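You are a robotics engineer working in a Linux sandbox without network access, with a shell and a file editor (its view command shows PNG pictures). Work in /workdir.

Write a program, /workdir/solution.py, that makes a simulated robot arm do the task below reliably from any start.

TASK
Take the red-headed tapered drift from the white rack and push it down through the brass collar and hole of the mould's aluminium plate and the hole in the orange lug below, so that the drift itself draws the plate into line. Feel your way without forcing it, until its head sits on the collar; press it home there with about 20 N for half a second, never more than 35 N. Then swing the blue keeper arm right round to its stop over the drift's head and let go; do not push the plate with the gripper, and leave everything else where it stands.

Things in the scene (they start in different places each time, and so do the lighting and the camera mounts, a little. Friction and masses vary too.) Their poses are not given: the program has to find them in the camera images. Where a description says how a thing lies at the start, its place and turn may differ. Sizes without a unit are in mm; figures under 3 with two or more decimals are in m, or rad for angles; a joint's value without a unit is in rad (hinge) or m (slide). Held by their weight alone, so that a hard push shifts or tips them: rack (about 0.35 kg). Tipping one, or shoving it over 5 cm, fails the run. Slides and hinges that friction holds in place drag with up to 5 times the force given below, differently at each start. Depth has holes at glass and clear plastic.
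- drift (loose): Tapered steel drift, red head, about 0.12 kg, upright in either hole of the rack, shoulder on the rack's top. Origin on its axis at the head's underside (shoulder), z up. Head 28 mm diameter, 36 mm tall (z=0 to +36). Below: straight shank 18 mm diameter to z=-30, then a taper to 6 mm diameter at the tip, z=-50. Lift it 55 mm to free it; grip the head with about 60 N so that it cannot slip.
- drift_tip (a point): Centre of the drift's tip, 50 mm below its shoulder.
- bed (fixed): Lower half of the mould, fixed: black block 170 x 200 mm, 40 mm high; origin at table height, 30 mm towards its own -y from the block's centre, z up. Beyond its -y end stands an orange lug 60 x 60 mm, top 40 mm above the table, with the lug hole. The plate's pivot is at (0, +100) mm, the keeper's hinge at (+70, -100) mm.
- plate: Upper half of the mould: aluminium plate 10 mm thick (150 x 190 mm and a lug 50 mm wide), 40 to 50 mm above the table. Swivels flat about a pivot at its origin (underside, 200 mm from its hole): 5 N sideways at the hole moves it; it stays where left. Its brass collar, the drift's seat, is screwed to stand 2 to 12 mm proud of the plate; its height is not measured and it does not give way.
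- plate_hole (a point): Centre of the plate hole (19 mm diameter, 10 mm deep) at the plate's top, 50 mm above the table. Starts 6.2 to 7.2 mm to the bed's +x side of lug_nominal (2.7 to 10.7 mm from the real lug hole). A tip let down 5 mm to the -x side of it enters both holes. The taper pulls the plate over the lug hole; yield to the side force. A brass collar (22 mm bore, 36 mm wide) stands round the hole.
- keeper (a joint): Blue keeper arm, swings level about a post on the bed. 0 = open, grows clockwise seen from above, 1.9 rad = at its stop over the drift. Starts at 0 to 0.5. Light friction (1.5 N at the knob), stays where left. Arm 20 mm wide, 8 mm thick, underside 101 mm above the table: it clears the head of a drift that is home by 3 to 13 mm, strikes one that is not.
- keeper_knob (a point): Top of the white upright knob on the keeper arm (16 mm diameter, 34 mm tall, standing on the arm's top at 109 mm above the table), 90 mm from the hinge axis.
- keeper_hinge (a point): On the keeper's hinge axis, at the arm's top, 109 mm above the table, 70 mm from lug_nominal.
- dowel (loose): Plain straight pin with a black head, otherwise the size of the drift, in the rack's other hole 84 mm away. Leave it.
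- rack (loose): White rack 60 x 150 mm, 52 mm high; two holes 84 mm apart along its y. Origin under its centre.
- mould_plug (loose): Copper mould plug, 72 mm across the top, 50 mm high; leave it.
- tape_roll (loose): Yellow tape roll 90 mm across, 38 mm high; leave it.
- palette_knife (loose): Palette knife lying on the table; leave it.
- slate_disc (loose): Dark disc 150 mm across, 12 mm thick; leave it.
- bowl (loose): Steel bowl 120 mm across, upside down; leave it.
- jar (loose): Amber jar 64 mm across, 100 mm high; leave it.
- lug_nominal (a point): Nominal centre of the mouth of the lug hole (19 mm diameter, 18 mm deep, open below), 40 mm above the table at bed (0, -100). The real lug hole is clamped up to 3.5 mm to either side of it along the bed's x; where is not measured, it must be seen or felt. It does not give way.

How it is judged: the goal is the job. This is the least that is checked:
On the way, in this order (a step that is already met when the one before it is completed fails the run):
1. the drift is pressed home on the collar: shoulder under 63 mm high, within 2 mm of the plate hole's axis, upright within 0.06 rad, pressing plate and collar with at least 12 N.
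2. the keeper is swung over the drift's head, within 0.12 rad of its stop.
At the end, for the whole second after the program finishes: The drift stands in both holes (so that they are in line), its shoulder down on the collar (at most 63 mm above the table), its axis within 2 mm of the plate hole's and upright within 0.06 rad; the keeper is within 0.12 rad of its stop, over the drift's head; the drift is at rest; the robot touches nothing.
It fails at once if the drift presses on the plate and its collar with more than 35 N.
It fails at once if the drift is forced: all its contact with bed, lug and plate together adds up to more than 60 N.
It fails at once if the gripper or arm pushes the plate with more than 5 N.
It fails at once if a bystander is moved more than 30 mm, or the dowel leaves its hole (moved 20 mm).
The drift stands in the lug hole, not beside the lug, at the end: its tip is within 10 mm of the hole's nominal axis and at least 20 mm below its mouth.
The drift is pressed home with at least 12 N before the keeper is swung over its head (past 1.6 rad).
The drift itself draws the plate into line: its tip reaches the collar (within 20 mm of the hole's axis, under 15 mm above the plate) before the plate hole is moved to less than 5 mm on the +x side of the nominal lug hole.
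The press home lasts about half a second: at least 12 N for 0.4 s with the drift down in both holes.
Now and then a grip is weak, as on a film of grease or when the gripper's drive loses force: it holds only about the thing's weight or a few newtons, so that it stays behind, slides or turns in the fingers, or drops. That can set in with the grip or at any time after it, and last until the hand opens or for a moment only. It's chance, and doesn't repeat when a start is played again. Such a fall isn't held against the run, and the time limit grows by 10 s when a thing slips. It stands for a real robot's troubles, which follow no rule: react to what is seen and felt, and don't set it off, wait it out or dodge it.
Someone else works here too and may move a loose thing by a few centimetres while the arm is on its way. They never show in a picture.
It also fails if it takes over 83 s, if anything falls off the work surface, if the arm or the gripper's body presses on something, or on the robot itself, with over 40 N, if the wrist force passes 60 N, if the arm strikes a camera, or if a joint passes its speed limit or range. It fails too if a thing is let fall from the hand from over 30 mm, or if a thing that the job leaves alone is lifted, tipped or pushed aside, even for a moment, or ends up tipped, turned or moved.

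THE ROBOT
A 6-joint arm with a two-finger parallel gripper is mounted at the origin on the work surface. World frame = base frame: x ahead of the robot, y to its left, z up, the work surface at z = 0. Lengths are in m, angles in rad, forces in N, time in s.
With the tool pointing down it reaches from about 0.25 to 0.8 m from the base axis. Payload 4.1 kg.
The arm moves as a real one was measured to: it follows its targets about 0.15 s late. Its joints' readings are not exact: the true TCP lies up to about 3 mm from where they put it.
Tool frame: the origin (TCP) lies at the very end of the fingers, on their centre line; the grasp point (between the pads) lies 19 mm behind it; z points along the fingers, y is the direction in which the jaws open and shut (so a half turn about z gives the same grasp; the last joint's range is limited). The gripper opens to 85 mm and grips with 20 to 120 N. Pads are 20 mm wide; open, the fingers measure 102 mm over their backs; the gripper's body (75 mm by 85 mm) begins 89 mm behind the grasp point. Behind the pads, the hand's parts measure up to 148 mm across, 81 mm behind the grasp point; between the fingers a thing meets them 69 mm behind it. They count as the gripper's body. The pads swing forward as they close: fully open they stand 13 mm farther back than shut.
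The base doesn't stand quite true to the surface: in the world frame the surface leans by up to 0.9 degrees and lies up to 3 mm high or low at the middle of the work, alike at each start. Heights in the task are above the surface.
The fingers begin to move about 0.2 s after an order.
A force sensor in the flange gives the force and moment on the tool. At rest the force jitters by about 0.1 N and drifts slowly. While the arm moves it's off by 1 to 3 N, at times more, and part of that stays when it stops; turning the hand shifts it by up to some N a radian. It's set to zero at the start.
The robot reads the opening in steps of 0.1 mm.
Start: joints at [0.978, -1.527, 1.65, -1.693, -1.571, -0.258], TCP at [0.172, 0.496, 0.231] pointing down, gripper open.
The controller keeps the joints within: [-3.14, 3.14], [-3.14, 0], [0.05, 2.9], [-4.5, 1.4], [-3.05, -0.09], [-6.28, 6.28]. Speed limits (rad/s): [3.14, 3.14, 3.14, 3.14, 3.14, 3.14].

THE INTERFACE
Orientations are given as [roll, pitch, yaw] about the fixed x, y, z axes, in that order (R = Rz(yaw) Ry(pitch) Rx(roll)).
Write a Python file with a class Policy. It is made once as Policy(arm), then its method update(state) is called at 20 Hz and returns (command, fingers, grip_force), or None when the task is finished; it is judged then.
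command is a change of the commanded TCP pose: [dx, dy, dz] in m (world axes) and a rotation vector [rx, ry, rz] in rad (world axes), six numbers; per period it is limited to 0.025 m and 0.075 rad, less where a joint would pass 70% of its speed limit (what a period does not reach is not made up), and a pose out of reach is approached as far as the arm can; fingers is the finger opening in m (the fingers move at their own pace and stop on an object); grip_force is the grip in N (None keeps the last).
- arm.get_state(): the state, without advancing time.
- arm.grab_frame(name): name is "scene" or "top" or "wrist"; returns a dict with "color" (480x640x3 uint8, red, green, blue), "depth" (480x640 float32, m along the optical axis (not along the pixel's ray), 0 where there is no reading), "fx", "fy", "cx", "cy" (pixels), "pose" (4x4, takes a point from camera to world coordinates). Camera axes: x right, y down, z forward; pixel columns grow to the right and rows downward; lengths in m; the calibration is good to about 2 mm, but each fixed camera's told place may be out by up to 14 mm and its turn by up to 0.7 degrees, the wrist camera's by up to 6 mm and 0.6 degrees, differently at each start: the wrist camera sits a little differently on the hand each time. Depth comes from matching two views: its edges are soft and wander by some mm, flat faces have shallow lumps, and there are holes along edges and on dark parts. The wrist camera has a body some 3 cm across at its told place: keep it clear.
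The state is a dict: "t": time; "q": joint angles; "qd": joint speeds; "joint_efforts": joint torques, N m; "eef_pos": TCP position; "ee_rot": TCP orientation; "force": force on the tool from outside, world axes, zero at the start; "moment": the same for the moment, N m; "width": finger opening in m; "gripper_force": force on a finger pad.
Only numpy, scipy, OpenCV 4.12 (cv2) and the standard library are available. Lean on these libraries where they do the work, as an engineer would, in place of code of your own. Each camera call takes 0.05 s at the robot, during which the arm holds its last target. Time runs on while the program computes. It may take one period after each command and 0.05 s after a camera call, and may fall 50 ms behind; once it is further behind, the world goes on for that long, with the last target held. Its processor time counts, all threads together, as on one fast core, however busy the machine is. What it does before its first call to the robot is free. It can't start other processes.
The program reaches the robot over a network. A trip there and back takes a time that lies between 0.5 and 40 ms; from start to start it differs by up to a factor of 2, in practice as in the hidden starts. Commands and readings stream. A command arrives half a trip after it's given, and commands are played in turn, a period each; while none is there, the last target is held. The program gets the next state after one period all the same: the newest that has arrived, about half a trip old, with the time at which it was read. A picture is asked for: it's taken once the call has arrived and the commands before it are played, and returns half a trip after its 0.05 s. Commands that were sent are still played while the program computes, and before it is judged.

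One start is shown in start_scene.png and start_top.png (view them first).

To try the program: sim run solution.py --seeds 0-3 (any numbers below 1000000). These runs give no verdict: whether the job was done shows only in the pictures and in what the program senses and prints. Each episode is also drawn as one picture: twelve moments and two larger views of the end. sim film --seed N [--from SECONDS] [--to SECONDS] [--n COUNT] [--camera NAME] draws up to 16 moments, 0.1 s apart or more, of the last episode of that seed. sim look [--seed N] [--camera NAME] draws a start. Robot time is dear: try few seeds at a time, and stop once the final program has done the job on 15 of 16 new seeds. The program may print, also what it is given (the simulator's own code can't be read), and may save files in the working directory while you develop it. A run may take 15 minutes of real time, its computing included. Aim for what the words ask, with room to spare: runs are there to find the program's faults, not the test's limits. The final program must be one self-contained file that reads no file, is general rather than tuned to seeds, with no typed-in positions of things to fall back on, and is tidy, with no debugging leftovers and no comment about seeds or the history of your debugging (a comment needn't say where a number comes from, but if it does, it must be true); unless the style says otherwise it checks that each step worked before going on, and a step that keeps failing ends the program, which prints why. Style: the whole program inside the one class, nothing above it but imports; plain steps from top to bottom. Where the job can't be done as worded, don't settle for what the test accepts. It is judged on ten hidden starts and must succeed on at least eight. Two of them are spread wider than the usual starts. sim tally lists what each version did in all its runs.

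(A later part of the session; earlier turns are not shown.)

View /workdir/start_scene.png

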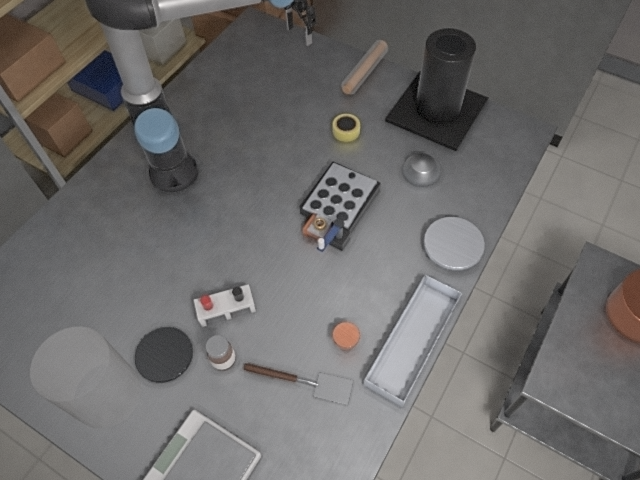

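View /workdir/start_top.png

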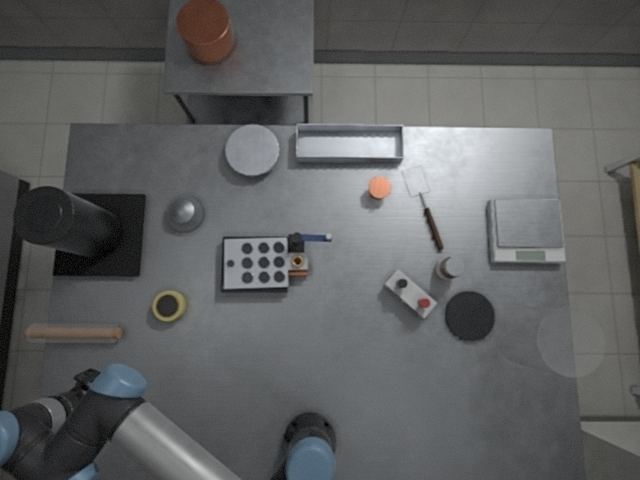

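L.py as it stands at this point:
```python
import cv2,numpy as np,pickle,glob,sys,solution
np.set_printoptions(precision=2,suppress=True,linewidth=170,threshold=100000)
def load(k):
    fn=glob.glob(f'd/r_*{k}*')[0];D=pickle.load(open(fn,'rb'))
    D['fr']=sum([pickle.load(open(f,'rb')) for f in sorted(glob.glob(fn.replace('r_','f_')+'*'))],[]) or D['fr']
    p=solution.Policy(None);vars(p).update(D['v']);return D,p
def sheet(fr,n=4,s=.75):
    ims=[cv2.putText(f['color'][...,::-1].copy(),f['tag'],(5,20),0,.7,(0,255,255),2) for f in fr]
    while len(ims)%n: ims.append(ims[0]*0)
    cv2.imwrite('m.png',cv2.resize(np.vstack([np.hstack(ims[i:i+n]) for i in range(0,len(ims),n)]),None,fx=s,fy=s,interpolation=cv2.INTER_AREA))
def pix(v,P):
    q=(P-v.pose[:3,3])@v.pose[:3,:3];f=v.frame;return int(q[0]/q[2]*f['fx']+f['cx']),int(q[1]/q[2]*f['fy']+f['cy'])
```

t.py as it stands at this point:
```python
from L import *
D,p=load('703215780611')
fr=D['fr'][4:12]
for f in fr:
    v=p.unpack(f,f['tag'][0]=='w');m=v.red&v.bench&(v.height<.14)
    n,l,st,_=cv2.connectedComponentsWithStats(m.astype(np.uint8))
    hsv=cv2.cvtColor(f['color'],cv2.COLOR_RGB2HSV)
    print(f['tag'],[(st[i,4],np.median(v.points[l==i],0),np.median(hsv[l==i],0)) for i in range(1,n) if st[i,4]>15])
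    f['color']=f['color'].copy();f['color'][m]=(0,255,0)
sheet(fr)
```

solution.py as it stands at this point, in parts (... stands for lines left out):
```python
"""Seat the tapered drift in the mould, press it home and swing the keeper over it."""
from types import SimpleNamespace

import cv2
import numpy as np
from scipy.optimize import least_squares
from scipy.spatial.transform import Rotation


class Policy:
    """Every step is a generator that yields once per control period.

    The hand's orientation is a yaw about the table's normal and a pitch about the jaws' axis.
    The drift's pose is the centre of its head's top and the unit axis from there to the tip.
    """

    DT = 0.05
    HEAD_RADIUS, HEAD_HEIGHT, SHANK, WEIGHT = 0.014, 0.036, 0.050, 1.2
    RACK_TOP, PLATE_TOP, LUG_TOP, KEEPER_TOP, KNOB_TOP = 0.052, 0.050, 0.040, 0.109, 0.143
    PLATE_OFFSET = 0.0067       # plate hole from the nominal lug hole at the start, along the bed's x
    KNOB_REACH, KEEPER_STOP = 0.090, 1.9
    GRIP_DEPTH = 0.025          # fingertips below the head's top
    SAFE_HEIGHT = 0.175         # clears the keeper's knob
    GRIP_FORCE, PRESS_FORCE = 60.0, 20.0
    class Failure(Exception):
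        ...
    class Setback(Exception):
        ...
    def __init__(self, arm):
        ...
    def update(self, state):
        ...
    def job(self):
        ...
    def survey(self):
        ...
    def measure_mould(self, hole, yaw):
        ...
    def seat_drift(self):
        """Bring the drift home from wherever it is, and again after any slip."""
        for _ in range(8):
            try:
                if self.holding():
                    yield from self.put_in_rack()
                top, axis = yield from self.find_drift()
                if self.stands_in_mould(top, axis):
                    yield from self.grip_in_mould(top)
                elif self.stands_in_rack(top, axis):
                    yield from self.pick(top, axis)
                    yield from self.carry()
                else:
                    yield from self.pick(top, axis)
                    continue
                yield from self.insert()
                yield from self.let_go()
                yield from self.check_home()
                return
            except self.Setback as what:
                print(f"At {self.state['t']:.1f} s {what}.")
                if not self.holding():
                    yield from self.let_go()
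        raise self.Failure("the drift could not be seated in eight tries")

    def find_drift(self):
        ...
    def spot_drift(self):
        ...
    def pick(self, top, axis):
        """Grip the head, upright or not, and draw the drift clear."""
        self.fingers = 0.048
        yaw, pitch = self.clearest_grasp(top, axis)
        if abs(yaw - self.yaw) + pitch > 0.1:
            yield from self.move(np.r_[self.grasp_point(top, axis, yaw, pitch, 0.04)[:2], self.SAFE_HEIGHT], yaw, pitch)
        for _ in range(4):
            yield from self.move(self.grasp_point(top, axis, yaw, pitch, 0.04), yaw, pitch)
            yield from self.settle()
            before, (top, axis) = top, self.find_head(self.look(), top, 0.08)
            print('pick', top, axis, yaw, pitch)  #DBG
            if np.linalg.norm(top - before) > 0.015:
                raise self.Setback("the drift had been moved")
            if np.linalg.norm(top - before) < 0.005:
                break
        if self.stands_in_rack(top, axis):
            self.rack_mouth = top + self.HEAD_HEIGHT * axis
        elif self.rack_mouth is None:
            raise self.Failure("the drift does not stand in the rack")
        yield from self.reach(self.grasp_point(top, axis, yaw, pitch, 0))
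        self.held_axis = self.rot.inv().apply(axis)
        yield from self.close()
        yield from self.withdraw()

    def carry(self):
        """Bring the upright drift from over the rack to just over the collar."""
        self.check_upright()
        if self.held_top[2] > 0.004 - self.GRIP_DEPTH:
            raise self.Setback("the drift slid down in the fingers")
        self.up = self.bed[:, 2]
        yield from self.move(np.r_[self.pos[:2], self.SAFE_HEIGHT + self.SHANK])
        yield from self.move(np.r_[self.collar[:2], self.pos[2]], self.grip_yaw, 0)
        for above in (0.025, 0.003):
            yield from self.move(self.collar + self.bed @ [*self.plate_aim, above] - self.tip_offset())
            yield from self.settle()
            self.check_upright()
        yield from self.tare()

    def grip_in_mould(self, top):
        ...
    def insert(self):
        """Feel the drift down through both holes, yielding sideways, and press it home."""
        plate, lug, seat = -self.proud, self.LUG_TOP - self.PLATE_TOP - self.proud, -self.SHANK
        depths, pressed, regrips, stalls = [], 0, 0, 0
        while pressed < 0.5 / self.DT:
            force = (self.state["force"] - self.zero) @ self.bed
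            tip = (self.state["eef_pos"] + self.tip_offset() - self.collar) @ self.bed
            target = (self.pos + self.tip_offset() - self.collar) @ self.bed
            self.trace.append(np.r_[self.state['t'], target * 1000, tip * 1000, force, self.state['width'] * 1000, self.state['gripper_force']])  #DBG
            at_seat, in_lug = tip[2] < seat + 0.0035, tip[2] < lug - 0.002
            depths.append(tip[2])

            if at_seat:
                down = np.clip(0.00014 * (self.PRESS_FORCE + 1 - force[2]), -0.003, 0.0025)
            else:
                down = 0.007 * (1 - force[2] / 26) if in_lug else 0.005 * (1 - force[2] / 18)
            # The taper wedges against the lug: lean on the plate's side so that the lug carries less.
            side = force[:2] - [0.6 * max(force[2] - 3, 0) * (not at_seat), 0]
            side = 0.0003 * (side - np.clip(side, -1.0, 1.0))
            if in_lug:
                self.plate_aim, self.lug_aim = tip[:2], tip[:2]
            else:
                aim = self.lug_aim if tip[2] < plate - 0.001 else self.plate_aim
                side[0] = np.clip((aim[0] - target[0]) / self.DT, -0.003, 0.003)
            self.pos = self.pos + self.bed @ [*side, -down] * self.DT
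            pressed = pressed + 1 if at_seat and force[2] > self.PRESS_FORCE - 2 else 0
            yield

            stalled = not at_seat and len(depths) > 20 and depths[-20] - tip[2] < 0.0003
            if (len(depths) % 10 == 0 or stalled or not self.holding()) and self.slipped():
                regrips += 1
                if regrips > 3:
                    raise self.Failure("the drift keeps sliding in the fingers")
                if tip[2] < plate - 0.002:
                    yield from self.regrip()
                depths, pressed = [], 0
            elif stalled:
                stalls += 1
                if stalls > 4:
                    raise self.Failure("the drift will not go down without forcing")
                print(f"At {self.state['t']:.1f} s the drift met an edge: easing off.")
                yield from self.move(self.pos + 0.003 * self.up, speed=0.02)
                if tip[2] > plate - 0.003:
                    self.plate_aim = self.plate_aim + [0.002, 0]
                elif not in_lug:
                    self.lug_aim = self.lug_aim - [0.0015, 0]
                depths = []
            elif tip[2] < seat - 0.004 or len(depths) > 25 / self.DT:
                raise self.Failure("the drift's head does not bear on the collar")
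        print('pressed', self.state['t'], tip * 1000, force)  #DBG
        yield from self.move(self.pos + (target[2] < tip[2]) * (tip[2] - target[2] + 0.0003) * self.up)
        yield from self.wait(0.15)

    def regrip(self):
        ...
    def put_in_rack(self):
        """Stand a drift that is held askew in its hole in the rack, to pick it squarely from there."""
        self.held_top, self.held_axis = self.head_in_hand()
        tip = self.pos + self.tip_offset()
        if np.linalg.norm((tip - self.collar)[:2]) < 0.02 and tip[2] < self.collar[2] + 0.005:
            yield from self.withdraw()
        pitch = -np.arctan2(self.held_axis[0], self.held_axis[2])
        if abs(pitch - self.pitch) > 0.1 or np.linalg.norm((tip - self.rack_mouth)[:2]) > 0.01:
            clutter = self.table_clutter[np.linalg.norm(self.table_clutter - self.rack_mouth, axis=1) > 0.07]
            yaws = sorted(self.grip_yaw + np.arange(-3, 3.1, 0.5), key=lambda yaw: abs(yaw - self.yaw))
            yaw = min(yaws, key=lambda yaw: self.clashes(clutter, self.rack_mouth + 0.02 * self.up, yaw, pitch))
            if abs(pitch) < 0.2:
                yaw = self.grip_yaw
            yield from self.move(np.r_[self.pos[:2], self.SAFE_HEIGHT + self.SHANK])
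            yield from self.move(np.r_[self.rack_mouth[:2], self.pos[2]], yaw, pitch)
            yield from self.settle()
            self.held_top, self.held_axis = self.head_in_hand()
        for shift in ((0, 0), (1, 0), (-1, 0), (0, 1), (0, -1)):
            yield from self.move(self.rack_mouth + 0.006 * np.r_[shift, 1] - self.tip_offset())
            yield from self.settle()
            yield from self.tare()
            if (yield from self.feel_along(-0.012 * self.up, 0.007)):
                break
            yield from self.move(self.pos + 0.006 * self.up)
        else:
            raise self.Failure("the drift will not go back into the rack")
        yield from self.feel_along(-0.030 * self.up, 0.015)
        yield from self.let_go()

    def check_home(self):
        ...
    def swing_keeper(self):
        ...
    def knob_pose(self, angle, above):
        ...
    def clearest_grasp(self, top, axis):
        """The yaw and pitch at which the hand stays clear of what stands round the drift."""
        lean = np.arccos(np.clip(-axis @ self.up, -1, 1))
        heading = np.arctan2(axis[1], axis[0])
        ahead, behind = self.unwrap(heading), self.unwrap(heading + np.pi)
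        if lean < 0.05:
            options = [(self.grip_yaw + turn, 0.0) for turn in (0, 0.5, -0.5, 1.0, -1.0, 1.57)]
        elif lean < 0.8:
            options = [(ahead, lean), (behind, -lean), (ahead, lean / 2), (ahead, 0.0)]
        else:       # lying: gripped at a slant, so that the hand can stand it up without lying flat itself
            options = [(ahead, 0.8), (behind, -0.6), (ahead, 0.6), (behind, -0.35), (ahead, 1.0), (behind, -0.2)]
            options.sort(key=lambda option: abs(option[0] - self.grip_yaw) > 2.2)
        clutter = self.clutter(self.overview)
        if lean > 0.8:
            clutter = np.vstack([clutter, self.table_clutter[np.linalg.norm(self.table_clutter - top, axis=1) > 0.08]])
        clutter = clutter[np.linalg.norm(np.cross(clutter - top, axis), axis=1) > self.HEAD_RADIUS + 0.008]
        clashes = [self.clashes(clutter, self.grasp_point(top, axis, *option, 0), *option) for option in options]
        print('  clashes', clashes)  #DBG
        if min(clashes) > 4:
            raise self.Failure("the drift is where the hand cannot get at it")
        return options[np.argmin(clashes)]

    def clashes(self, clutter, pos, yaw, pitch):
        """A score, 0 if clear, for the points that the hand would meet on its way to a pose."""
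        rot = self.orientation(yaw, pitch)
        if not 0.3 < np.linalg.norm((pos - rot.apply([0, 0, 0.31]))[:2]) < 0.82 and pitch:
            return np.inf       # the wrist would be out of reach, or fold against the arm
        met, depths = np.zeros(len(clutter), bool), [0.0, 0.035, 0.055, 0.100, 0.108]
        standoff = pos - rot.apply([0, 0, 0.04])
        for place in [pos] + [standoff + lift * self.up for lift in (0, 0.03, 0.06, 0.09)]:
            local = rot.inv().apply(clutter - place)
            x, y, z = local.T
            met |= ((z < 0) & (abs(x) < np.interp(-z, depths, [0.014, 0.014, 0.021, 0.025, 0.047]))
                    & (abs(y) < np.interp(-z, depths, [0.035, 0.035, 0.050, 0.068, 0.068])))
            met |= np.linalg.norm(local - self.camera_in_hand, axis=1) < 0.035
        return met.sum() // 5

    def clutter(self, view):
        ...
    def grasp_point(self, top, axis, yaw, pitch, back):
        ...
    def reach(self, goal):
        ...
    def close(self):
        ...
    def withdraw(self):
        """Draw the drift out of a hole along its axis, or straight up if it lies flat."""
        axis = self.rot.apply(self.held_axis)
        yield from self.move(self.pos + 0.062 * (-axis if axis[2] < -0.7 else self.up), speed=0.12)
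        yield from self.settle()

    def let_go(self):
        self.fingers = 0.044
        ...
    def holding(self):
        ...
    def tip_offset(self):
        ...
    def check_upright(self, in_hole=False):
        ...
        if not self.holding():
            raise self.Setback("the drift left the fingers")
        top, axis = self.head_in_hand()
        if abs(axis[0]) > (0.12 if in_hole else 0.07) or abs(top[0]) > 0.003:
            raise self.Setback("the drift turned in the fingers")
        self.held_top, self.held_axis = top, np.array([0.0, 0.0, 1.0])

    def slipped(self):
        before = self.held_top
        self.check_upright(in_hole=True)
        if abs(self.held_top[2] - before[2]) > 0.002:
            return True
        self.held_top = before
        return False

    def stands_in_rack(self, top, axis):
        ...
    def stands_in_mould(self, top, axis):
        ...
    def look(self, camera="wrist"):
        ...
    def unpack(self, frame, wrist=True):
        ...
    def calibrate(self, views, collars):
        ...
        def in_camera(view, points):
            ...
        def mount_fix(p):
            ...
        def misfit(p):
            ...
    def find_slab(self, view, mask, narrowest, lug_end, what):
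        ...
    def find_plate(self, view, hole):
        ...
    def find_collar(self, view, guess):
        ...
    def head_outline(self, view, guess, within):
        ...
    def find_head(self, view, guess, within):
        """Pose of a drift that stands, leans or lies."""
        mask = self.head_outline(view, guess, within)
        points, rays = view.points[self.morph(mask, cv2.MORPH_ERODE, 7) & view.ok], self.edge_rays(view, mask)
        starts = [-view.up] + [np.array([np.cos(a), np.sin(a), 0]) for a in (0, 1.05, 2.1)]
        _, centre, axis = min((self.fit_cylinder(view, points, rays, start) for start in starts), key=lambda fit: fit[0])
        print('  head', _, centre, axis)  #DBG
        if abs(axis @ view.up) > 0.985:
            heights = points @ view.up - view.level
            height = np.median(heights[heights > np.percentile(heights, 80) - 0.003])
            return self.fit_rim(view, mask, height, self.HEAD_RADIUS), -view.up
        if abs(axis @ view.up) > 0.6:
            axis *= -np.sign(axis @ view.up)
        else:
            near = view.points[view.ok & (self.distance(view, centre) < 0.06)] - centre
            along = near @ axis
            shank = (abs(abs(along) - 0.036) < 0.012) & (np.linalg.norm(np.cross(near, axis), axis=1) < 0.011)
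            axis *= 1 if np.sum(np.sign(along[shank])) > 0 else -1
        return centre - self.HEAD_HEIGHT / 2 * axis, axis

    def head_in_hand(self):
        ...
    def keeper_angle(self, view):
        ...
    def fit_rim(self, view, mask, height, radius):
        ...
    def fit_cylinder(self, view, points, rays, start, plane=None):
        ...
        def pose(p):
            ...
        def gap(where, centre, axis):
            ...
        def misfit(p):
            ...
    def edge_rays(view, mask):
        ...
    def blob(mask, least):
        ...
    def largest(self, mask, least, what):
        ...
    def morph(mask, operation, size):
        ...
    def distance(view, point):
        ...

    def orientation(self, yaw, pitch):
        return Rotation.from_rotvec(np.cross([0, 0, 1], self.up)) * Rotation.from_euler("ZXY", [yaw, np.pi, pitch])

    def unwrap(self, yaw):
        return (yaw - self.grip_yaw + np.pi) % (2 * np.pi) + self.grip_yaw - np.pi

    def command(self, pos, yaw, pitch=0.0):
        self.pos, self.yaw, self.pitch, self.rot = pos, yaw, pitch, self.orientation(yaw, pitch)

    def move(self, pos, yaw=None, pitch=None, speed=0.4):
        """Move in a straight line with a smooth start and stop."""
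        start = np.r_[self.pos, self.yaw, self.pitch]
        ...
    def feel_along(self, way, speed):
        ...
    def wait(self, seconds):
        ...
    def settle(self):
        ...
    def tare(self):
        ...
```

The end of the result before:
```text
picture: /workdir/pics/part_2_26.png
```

```bash
cd /workdir; cp solution.py src.py; python3 - <<'E'
s=open('src.py').read()
def rep(a,b):
    global s
    assert s.count(a)==1,a
    s=s.replace(a,b)
rep('''"""Seat the tapered drift in the mould, press it home and swing the keeper over it."""
''','')
rep('''    """Every step is a generator that yields once per control period.

''','''    """Seats the tapered drift in the mould, presses it home and swings the keeper over it.

    Every step is a generator that yields once per control period.
''')
rep('''                    yield from self.carry()
                else:
''','''                    yield from self.carry()
                elif axis @ self.up > 0.9:
                    yield from self.tip_over(top)
                    continue
                else:
''')
rep('''    def carry(self):''','''    def tip_over(self, foot):
        """Nudge a drift that has landed on its head onto its side, towards the most open ground."""
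        clutter = self.clutter(self.overview)
        clutter = clutter[np.linalg.norm((clutter - foot)[:, :2], axis=1) > 0.025]
        level = foot + 0.068 * self.up

        def crowding(yaw):
            way = np.array([np.cos(yaw), np.sin(yaw), 0])
            hand = sum(self.clashes(clutter, level + step * way, yaw, 0) for step in (-0.035, 0, 0.025))
            return hand, np.sum(np.linalg.norm((clutter - foot - 0.06 * way)[:, :2], axis=1) < 0.07) // 50
        yaw = min(self.yaws_nearest_first(), key=crowding)
        if crowding(yaw)[0] > 4:
            raise self.Failure("the drift is where the hand cannot get at it")
        way = np.array([np.cos(yaw), np.sin(yaw), 0])
        self.fingers = 0.0
        yield from self.move(np.r_[(level - 0.035 * way)[:2], self.SAFE_HEIGHT], yaw, 0)
        yield from self.move(level - 0.035 * way)
        yield from self.move(level + 0.025 * way, speed=0.1)
        yield from self.let_go()

    def carry(self):''')
rep('''        mask = self.head_outline(view, guess, within)
        points, rays = view.points[self.morph(mask, cv2.MORPH_ERODE, 7) & view.ok], self.edge_rays(view, mask)
        starts''','''        mask = self.head_outline(view, guess, within)
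        if np.median(view.height[mask & view.ok]) < 0.045:
            above = view.ok & (self.distance(view, np.median(view.points[mask & view.ok], 0)) < 0.022)
            spike = above & (view.height > 0.06) & (view.height < 0.095)
            if spike.sum() > 60 and not np.any(above & (view.height > 0.098) & (view.height < 0.15)):
                middle = view.points[spike].mean(0)         # the shank, pointing straight up
                return middle - (middle @ view.up - view.level) * view.up, view.up
        points, rays = view.points[self.morph(mask, cv2.MORPH_ERODE, 7) & view.ok], self.edge_rays(view, mask)
        if len(points) < 20:
            raise self.Setback("the drift's head was hidden")
        starts''')
rep('''Pose of a drift that stands, leans or lies."""''','''Pose of a drift that stands on either end, leans or lies."""''')
rep('''(ahead, 1.0), (behind, -0.2)]
            options.sort(key=lambda option: abs(option[0] - self.grip_yaw) > 2.2)
''','''(ahead, 1.0)]
''')
rep('''        if not 0.3 < np.linalg.norm((pos - rot.apply([0, 0, 0.31]))[:2]) < 0.82 and pitch:
            return np.inf       # the wrist would be out of reach, or fold against the arm
''','''        if abs(pitch) > 0.2:
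            # The wrist must stay in reach, off the arm, and near the mould: depth does not show glass.
            wrist, rack, mould = (complex(*p[:2]) for p in (pos - rot.apply([0, 0, 0.31]), self.rack_mouth, self.collar))
            if not 0.32 < abs(wrist) < 0.82 or abs(np.angle(wrist / mould)) > abs(np.angle(rack / mould)) + 0.1:
                return np.inf
''')
rep('''            yaws = sorted(self.grip_yaw + np.arange(-3, 3.1, 0.5), key=lambda yaw: abs(yaw - self.yaw))
            yaw = min(yaws, key=lambda yaw: self.clashes(clutter, self.rack_mouth + 0.02 * self.up, yaw, pitch))
            if abs(pitch) < 0.2:
                yaw = self.grip_yaw
''','''            yaws = self.yaws_nearest_first() if abs(pitch) > 0.2 else [self.grip_yaw, *self.yaws_nearest_first()]
            clashes = [self.clashes(clutter, self.rack_mouth + 0.02 * self.up, yaw, pitch) for yaw in yaws]
            print('  rack clashes', np.round(yaws, 1), np.array(clashes))  #DBG
            if min(clashes) > 1:
                raise self.Failure("there is no room to stand the drift in the rack")
            yaw = yaws[np.argmin(clashes)]
''')
rep('''    def command(self''','''    def yaws_nearest_first(self):
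        return sorted(self.grip_yaw + np.linspace(-np.pi, np.pi, 21), key=lambda yaw: abs(yaw - self.yaw))

    def command(self''')
rep('''        if self.stands_in_rack(top, axis):
            self.rack_mouth = top + self.HEAD_HEIGHT * axis
        elif self.rack_mouth is None:
            raise self.Failure("the drift does not stand in the rack")
''','''        if self.stands_in_rack(top, axis):
            self.rack_mouth = top + self.HEAD_HEIGHT * axis
''')
rep('''                top, axis = yield from self.find_drift()
''','''                top, axis = yield from self.find_drift()
                if self.rack_mouth is None and not self.stands_in_rack(top, axis):
                    raise self.Setback("the drift was not seen standing in the rack")
''')
rep('''self.up), speed=0.12)
        yield from self.settle()
''','''self.up), speed=0.12)
        yield from self.settle()
        if not self.holding():
            raise self.Setback("the drift stayed behind")
''')
rep('''        before = self.held_top
        self.check_upright(in_hole=True)
        if abs(self.held_top[2] - before[2]) > 0.002:
            return True
        self.held_top = before
        return False
''','')
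rep('''    def slipped(self):

''','')
rep('''        depths, pressed, regrips, stalls = [], 0, 0, 0
''','''        depths, pressed, regrips, stalls = [], 0, 0, 0
        gripped_at = self.held_top[2]
''')
rep('''            if (len(depths) % 10 == 0 or stalled or not self.holding()) and self.slipped():
''','''            if len(depths) % 10 == 0 or stalled or not self.holding():
                self.check_upright(in_hole=True)
            if abs(self.held_top[2] - gripped_at) > 0.002:
''')
rep('''                depths, pressed = [], 0
''','''                depths, pressed, gripped_at = [], 0, self.held_top[2]
''')
rep("if regrips > 3:","if regrips > 5:")
rep("seat + 0.0035","seat + 0.004")
rep("0.00014 * (self.PRESS_FORCE + 1 - force[2])","0.00018 * (self.PRESS_FORCE + 1 - force[2])")
rep("self.pos + (target[2] < tip[2]) * (tip[2] - target[2] + 0.0003) * self.up","self.pos + (tip[2] - target[2] + 0.0003) * self.up")
open('src.py','w').write(s)
w=open('wrap.txt').read().replace("co_name!='slipped'","co_name!='insert'");open('wrap.txt','w').write(w)
E
mk(){ (cat src.py wrap.txt; sed "s/COND/$2/" inj.txt) > $1; }
mk inj_a.py "frac<0.9"; sim run inj_a.py --seeds 11,26,27,28 > o2.txt; grep -vE "the mould|the plate|knob r|drawn" o2.txt; grep drawn o2.txt
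```

```text
seed 11: ran (38.51 s, 0.61 s of it while the program computed)
  peaks (forces smoothed over 0.04 s; joint_speed as a share of its limit): {'wrist_N': 9.11, 'joint_speed': 0.41}
  printed:
    collar [0.5681 0.0189 0.0561] 0.008364723 [0.0002 0.0003 0.0005] [-0.0006 -0.0034 -0.001 ] 1.0003973121157774
      head 10.198976846891258 [ 0.4134 -0.3025  0.0711] [-0.0083 -0.0407 -0.9991]
      clashes [np.int64(0), np.int64(0), np.int64(0), np.int64(0), np.int64(0), np.int64(0)]
      head 10.56354657251971 [ 0.4137 -0.3015  0.0709] [-0.0028  0.0014 -1.    ]
    pick [ 0.4139 -0.3012  0.0889] [-0.0049 -0.0129 -0.9999] 1.3421209736701503 0.0
    INJECT 15.8167 [-0.0669 -0.3034  0.1033]
    At 17.7 s the drift left the fingers.
      head 74.0090783661811 [ 0.5559 -0.0374  0.0281] [ 0.1596  0.3069 -0.9383]
      head 80.80661559036 [ 0.5554 -0.0372  0.0276] [ 0.1704  0.3135 -0.9342]
      head 71.72284771354248 [ 0.5557 -0.0372  0.0267] [ 0.1481  0.3193 -0.936 ]
    At 31.4 s the drift's head was hidden.
      head 9.19596613150614 [ 0.5966 -0.0617  0.0186] [-0.7097  0.5673  0.4176]
      head 12.346075064868398 [ 0.5743 -0.0536  0.0104] [ 0.953  -0.2645  0.1475]
      head 9.193690376657225 [ 0.6003 -0.064   0.0173] [-0.8303  0.4587 -0.3165]
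      head 10.086739917264818 [ 0.6221 -0.0772  0.0092] [-0.8693  0.4535  0.1964]
      head 6.474078454262489 [ 0.5975 -0.0648  0.0094] [-0.8866  0.4253 -0.1818]
      head 8.656775573073158 [ 0.6226 -0.0782  0.0093] [ 0.8634 -0.4668 -0.1912]
      head 5.498574217368712 [ 0.5974 -0.0644  0.0102] [-0.8545  0.4814 -0.1953]
      head 9.140362241040847 [ 0.5969 -0.062   0.0168] [ 0.7593 -0.5561 -0.3379]
    Stopped: the drift does not come to rest.
    d/r_1799221423778766123.pkl
seed 26: ran (81.73 s, 0.58 s of it while the program computed)
  peaks (forces smoothed over 0.04 s; joint_speed as a share of its limit): {'wrist_N': 18.73, 'joint_speed': 0.69}
  printed:
    collar [0.5506 0.011  0.0558] 0.004148539 [0.0003 0.0005 0.0002] [ 0.0008 -0.0023 -0.0007] 1.0006229481984412
      head 9.219214885757545 [ 0.5553 -0.3306  0.0748] [-0.0042  0.0084 -1.    ]
      clashes [np.int64(0), np.int64(0), np.int64(0), np.int64(0), np.int64(0), np.int64(0)]
      head 7.879289354876153 [ 0.5554 -0.3303  0.0748] [-0.0117 -0.0152 -0.9998]
    pick [ 0.5555 -0.3299  0.0928] [-0.0041 -0.0134 -0.9999] 1.713855451530689 0.0
    INJECT 15.8583 [-0.0379 -0.2926  0.1035]
    At 17.7 s the drift left the fingers.
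      head 40.66848018378027 [ 0.5597 -0.0966  0.0302] [-0.0147  0.32   -0.9473]
      head 18.562627932772237 [ 0.5068 -0.0895  0.0165] [-0.9881  0.1537 -0.0011]
      head 19.256641304692984 [ 0.5071 -0.0892  0.0168] [ 0.9919 -0.1224  0.0344]
      clashes [np.int64(114), np.int64(65), np.int64(65), np.int64(0), np.int64(116)]
      head 8.365359095322491 [ 0.5081 -0.0894  0.0165] [-0.9895  0.1446 -0.0004]
    pick [ 0.5259 -0.092   0.0165] [-0.9895  0.1446 -0.0004] -0.12275297551502451 -0.35
      inhand 34.0 [16.8776 -0.     -6.5964] -0.944 0.022401 61
      inhand 35.1 [16.9896 -0.     -6.9874] -0.938 0.022401 60
      rack clashes [-0.2  0.1 -0.5  0.5 -0.8  0.8 -1.1  1.1 -1.4  1.4  1.7  2.   2.3  2.7  3.   3.3  3.6  3.9  4.2  4.5  4.9] [inf inf  0. inf  1. inf  2. inf  1. inf inf inf inf inf inf inf inf  0.  4.  2.  1.]
      inhand 38.4 [16.871  -0.     -6.6143] -0.943 0.022401 60
      head 7.972860390742336 [ 0.5543 -0.3301  0.075 ] [-0.0033 -0.0233 -0.9997]
      clashes [np.int64(0), np.int64(0), np.int64(0), np.int64(0), np.int64(0), np.int64(0)]
      head 8.500844591978371 [ 0.5546 -0.3295  0.0749] [ 0.0025 -0.0109 -0.9999]
    pick [ 0.5546 -0.329   0.0928] [-0.0042 -0.0136 -0.9999] 1.713855451530689 0.0
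    pressed 69.7833 [ -3.152   -0.0344 -49.2718] [-2.2816  1.7539 19.596 ]
      head 11.63258333989508 [0.546  0.0105 0.0749] [-0.0369 -0.011  -0.9993]
    home [-3.6974 -0.11   36.9398]
    keeper 0.11210070949096318
    keeper 1.8911321429821546
    Done: the drift is home and the keeper is over it.
    d/r_1799221543971887633.pkl
seed 27: ran (21.51 s, 0.32 s of it while the program computed)
  peaks (forces smoothed over 0.04 s; joint_speed as a share of its limit): {'wrist_N': 8.61, 'joint_speed': 0.4}
  printed:
    collar [ 0.6002 -0.0343  0.0564] 0.008073066 [0.0005 0.0007 0.0011] [-0.0027  0.0005  0.0001] 1.0011361115316193
      head 12.522395852342276 [ 0.476  -0.2627  0.0709] [ 0.0015  0.0003 -1.    ]
      clashes [np.int64(0), np.int64(0), np.int64(0), np.int64(0), np.int64(0), np.int64(0)]
      head 6.033991253275247 [ 0.4761 -0.2626  0.0707] [ 0.0012 -0.0043 -1.    ]
    pick [ 0.4765 -0.2618  0.0887] [-0.0043 -0.013  -0.9999] 1.5041398380653555 0.0
    INJECT 16.2083 [-0.0925 -0.2042  0.1039]
    At 17.8 s the drift left the fingers.
      head 54.18320876831548 [ 0.6122 -0.0344  0.072 ] [0.4673 0.8833 0.0368]
      head 29.112229953994397 [ 0.612  -0.035   0.0723] [0.4602 0.8876 0.0174]
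      clashes [np.int64(18), np.int64(17), np.int64(17), np.int64(9), np.int64(14)]
    Stopped: the drift is where the hand cannot get at it.
    d/r_1799221383441279634.pkl
seed 28: ran (71.41 s, 0.33 s of it while the program computed)
  peaks (forces smoothed over 0.04 s; joint_speed as a share of its limit): {'wrist_N': 18.42, 'joint_speed': 0.47}
  printed:
    collar [ 0.6035 -0.0401  0.0503] 0.0015686316 [0.0005 0.0004 0.    ] [0.003  0.0035 0.001 ] 0.9981995623551435
      head 8.352607941643093 [ 0.3685 -0.2568  0.0709] [-0.0268  0.0019 -0.9996]
      clashes [np.int64(0), np.int64(0), np.int64(0), np.int64(0), np.int64(0), np.int64(0)]
      head 9.395218318301405 [ 0.3689 -0.2567  0.071 ] [-0.0091 -0.0107 -0.9999]
    pick [ 0.3693 -0.2562  0.0889] [-0.0053 -0.0125 -0.9999] 1.7675251715831608 0.0
    INJECT 16.0583 [-0.2399 -0.1485  0.1102]
    At 17.8 s the drift left the fingers.
      head 15.310155202286408 [ 0.4805 -0.0482  0.013 ] [0.1963 0.9803 0.0227]
      head 13.40600464613575 [ 0.4805 -0.0482  0.0126] [0.2163 0.9758 0.0325]
      clashes [np.int64(112), np.int64(30), np.int64(30), np.int64(0), np.int64(657)]
      head 17.71177489492024 [ 0.4814 -0.0474  0.0134] [ 0.2037  0.979  -0.0123]
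    pick [ 0.485  -0.0298  0.0132] [-0.2037 -0.979   0.0123] 1.3526378070325409 -0.35
      inhand 24.7 [16.9105  0.     -6.6465] -0.942 0.022794000000000002 61
      inhand 25.8 [16.404  -0.     -6.8985] -0.939 0.022794000000000002 60
      rack clashes [ 1.5  1.1  1.8  0.8  2.1  0.5  2.4  0.2  2.7 -0.1  3.  -0.4  3.3 -0.7  3.7 -1.1  4.  -1.4  4.3  4.6  4.9] [inf inf inf inf inf inf  9. inf  0. inf  0. inf  0. inf  0. inf  0. inf 11. 11. inf]
      inhand 29.4 [16.5799  0.     -6.6536] -0.941 0.022794000000000002 60
      head 12.8617883241854 [ 0.3693 -0.2582  0.071 ] [-0.0089 -0.0149 -0.9998]
      clashes [np.int64(0), np.int64(0), np.int64(0), np.int64(0), np.int64(0), np.int64(0)]
      head 7.56198098782948 [ 0.3697 -0.2572  0.071 ] [-0.0235 -0.0087 -0.9997]
    pick [ 0.3702 -0.2569  0.0889] [-0.0052 -0.0126 -0.9999] 1.7675251715831608 0.0
    pressed 60.1833 [ -5.7607  -0.5207 -49.8434] [-2.2301  1.3367 19.2742]
      head 14.100252340496034 [ 0.5958 -0.0423  0.0687] [-0.0129 -0.009  -0.9999]
    home [-7.8619 -0.8787 36.2865]
    keeper 0.47382705874968956
    keeper 1.8987505990603186
    Done: the drift is home and the keeper is over it.
    d/r_1799221512631638727.pkl
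4 run
seed 11 drawn, picture: /workdir/pics/film_39_11.png
seed 26 drawn, picture: /workdir/pics/film_39_26.png
seed 27 drawn, picture: /workdir/pics/film_39_27.png
seed 28 drawn, picture: /workdir/pics/film_39_28.png
```

```bash
cd /workdir; cat > t.py <<'E'
from L import *
D,p=load('423778766123')
fr=[f for f in D['fr'] if f['st']['t']>17.5 and f['tag'][0]=='w'][:16]
for f in fr: f['color']=np.ascontiguousarray(f['color'][100:400,100:480])
sheet(fr,s=1)
D,p=load('543971887633')
q=np.array([np.r_[l[0]['t'],l[0]['q'],abs(l[0]['qd']).max()] for l in D['log']]);print(q[(q[:,0]>27)&(q[:,0]<50)][::12])
E
python3 t.py
```

View /workdir/m.png

```text
[[27.02 -0.43 -1.53  1.8  -1.84 -1.58 -2.14  0.03]
 [27.68 -0.42 -1.48  1.75 -1.84 -1.58 -2.13  0.03]
 [28.35 -0.41 -1.48  1.75 -1.85 -1.61 -1.99  0.73]
 [28.95 -0.34 -1.44  1.7  -1.8  -1.72 -1.32  1.34]
 [29.55 -0.33 -1.31  1.51 -1.55 -1.74 -0.58  0.98]
 [30.15 -0.37 -1.24  1.41 -1.41 -1.67 -0.24  0.11]
 [30.75 -0.37 -1.16  1.59 -1.65 -1.67 -0.23  0.38]
 [31.48 -0.37 -1.15  1.61 -1.7  -1.67 -0.23  0.05]
 [32.08 -0.37 -1.13  1.68 -1.77 -1.67 -0.23  0.08]
 [32.68 -0.38 -1.13  1.68 -1.78 -1.67 -0.23  0.02]
 [33.28 -0.38 -1.13  1.69 -1.8  -1.67 -0.23  0.01]
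 [33.88 -0.38 -1.13  1.69 -1.8  -1.67 -0.23  0.  ]
 [34.55 -0.38 -1.16  1.67 -1.74 -1.67 -0.23  0.26]
 [35.15 -0.37 -1.2   1.62 -1.65 -1.67 -0.23  0.01]
 [35.81 -0.37 -1.26  1.47 -1.44 -1.67 -0.23  0.63]
 [36.41 -0.41 -1.33  1.41 -1.39 -1.65 -0.25  0.65]
 [37.01 -0.64 -1.63  1.89 -2.12 -1.47 -0.35  1.68]
 [37.61 -0.9  -1.56  2.34 -3.29 -1.19 -0.28  1.9 ]
 [38.21 -0.96 -1.34  2.39 -3.8  -1.13 -0.19  0.03]
 [38.87 -0.96 -1.21  2.4  -3.95 -1.13 -0.19  0.71]
 [39.47 -0.95 -1.03  2.41 -4.13 -1.14 -0.18  0.01]
 [40.07 -0.95 -1.03  2.41 -4.13 -1.14 -0.18  0.02]
 [40.67 -0.96 -1.01  2.41 -4.15 -1.14 -0.18  0.02]
 [41.27 -0.96 -1.    2.4  -4.16 -1.14 -0.18  0.02]
 [41.87 -0.96 -0.98  2.4  -4.18 -1.14 -0.18  0.05]
 [42.47 -0.96 -0.94  2.4  -4.21 -1.14 -0.18  0.05]
 [43.07 -0.96 -0.91  2.4  -4.24 -1.14 -0.18  0.05]
 [43.67 -0.96 -0.89  2.39 -4.26 -1.13 -0.18  0.01]
 [44.27 -0.98 -0.91  2.44 -4.28 -1.11 -0.2   0.29]
 [44.87 -1.   -1.17  2.49 -4.07 -1.1  -0.2   0.49]
 [45.53 -1.08 -1.32  2.46 -3.73 -0.92 -0.37  1.27]
 [46.13 -1.15 -1.47  2.14 -2.57 -0.76 -1.16  2.06]
 [46.73 -0.99 -1.28  1.58 -1.76 -1.09 -1.82  0.78]
 [47.33 -0.82 -1.2   1.38 -1.66 -1.44 -2.22  0.56]
 [47.93 -0.75 -1.23  1.44 -1.78 -1.57 -2.45  0.12]
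 [48.6  -0.74 -1.22  1.48 -1.84 -1.58 -2.46  0.36]
 [49.33 -0.74 -1.18  1.54 -1.94 -1.58 -2.45  0.  ]
 [49.93 -0.74 -1.16  1.57 -1.99 -1.58 -2.45  0.15]]
```

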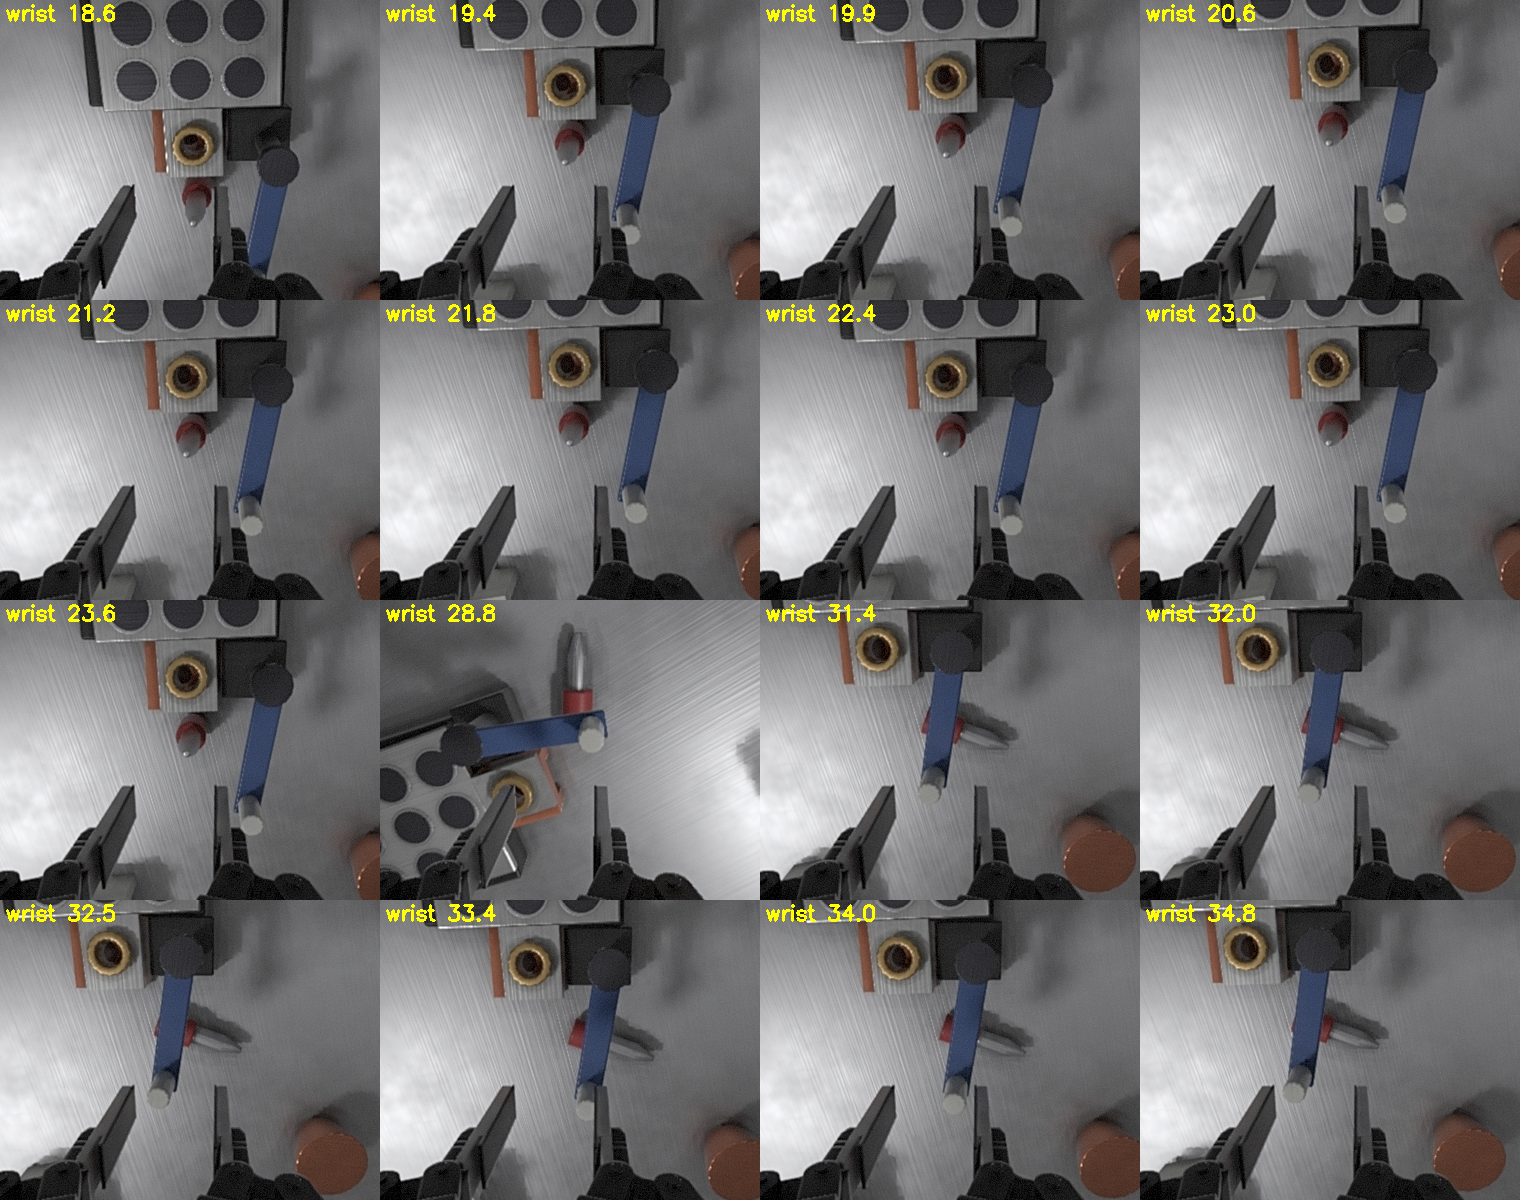

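```bash
cd /workdir; cp src.py solution.py; cat > t.py <<'E'
from L import *
for k in ('423778766123','543971887633','032131933937','512631638727'):
  D,p=load(k)
  for f in [f for f in D['fr'] if 19<f['st']['t']<24 and f['tag'][0]=='w']:
    v=p.unpack(f)
    try: m=p.head_outline(v,f['st']['eef_pos'],.15)
    except Exception: continue
    c=np.median(v.points[m&v.ok],0);d=p.distance(v,c);above=v.ok&(d<.022)
    print(k[-3:],f['tag'],m.sum(),c*1000,np.median(v.height[m&v.ok])*1000,np.histogram(v.height[above],[.04,.052,.06,.07,.095,.098,.15,1])[0])
E
python3 t.py
```

```text
123 wrist 19.4 705 [561.64 -28.44  33.73] 35.58459 [ 201   77  120  207    0    0 3959]
123 wrist 19.9 712 [562.05 -28.44  33.84] 35.731647 [ 174   62  124  227    0    1 7101]
123 wrist 20.6 709 [561.5  -28.8   33.47] 35.388493 [ 182   59  103  229    0    0 9578]
123 wrist 21.2 734 [561.51 -28.6   33.7 ] 35.47917 [ 174   74  132  223    0    2 7220]
123 wrist 21.8 670 [561.7  -28.71  33.26] 35.198807 [ 184   64  117  227    0    0 9612]
123 wrist 22.4 724 [561.72 -28.8   33.54] 35.408577 [ 171   61  117  216    0    1 7388]
123 wrist 23.0 695 [561.89 -28.68  33.45] 35.302795 [  174    64   100   232     0     0 10000]
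123 wrist 23.6 711 [561.55 -28.05  34.07] 35.98197 [ 197   62  141  239    0    0 7591]
633 wrist 19.6 725 [560.52 -87.1   37.09] 34.438004 [ 111   79  115  222    0    4 3349]
633 wrist 20.4 724 [560.94 -87.55  37.82] 35.28242 [ 116   59  102  240    0    0 8658]
633 wrist 20.9 720 [560.93 -87.67  36.84] 34.228127 [ 112   67  119  227    0    0 6137]
937 wrist 19.6 676 [560.15 -35.78  33.73] 35.4678 [ 125   71  106  187    0    0 3723]
937 wrist 20.2 700 [559.85 -35.4   33.78] 35.655304 [  94   62  118  229    0    0 9533]
727 wrist 19.8 1236 [480.85 -45.61  24.26] 25.483768 [    0     0     0     0     0     0 11087]
727 wrist 20.5 1216 [480.77 -45.21  24.16] 25.287527 [   0    0    0    0    0    0 1441]
727 wrist 21.7 2853 [483.85 -38.01  23.27] 23.77118 [ 0  0  0  0  0 26  0]
```

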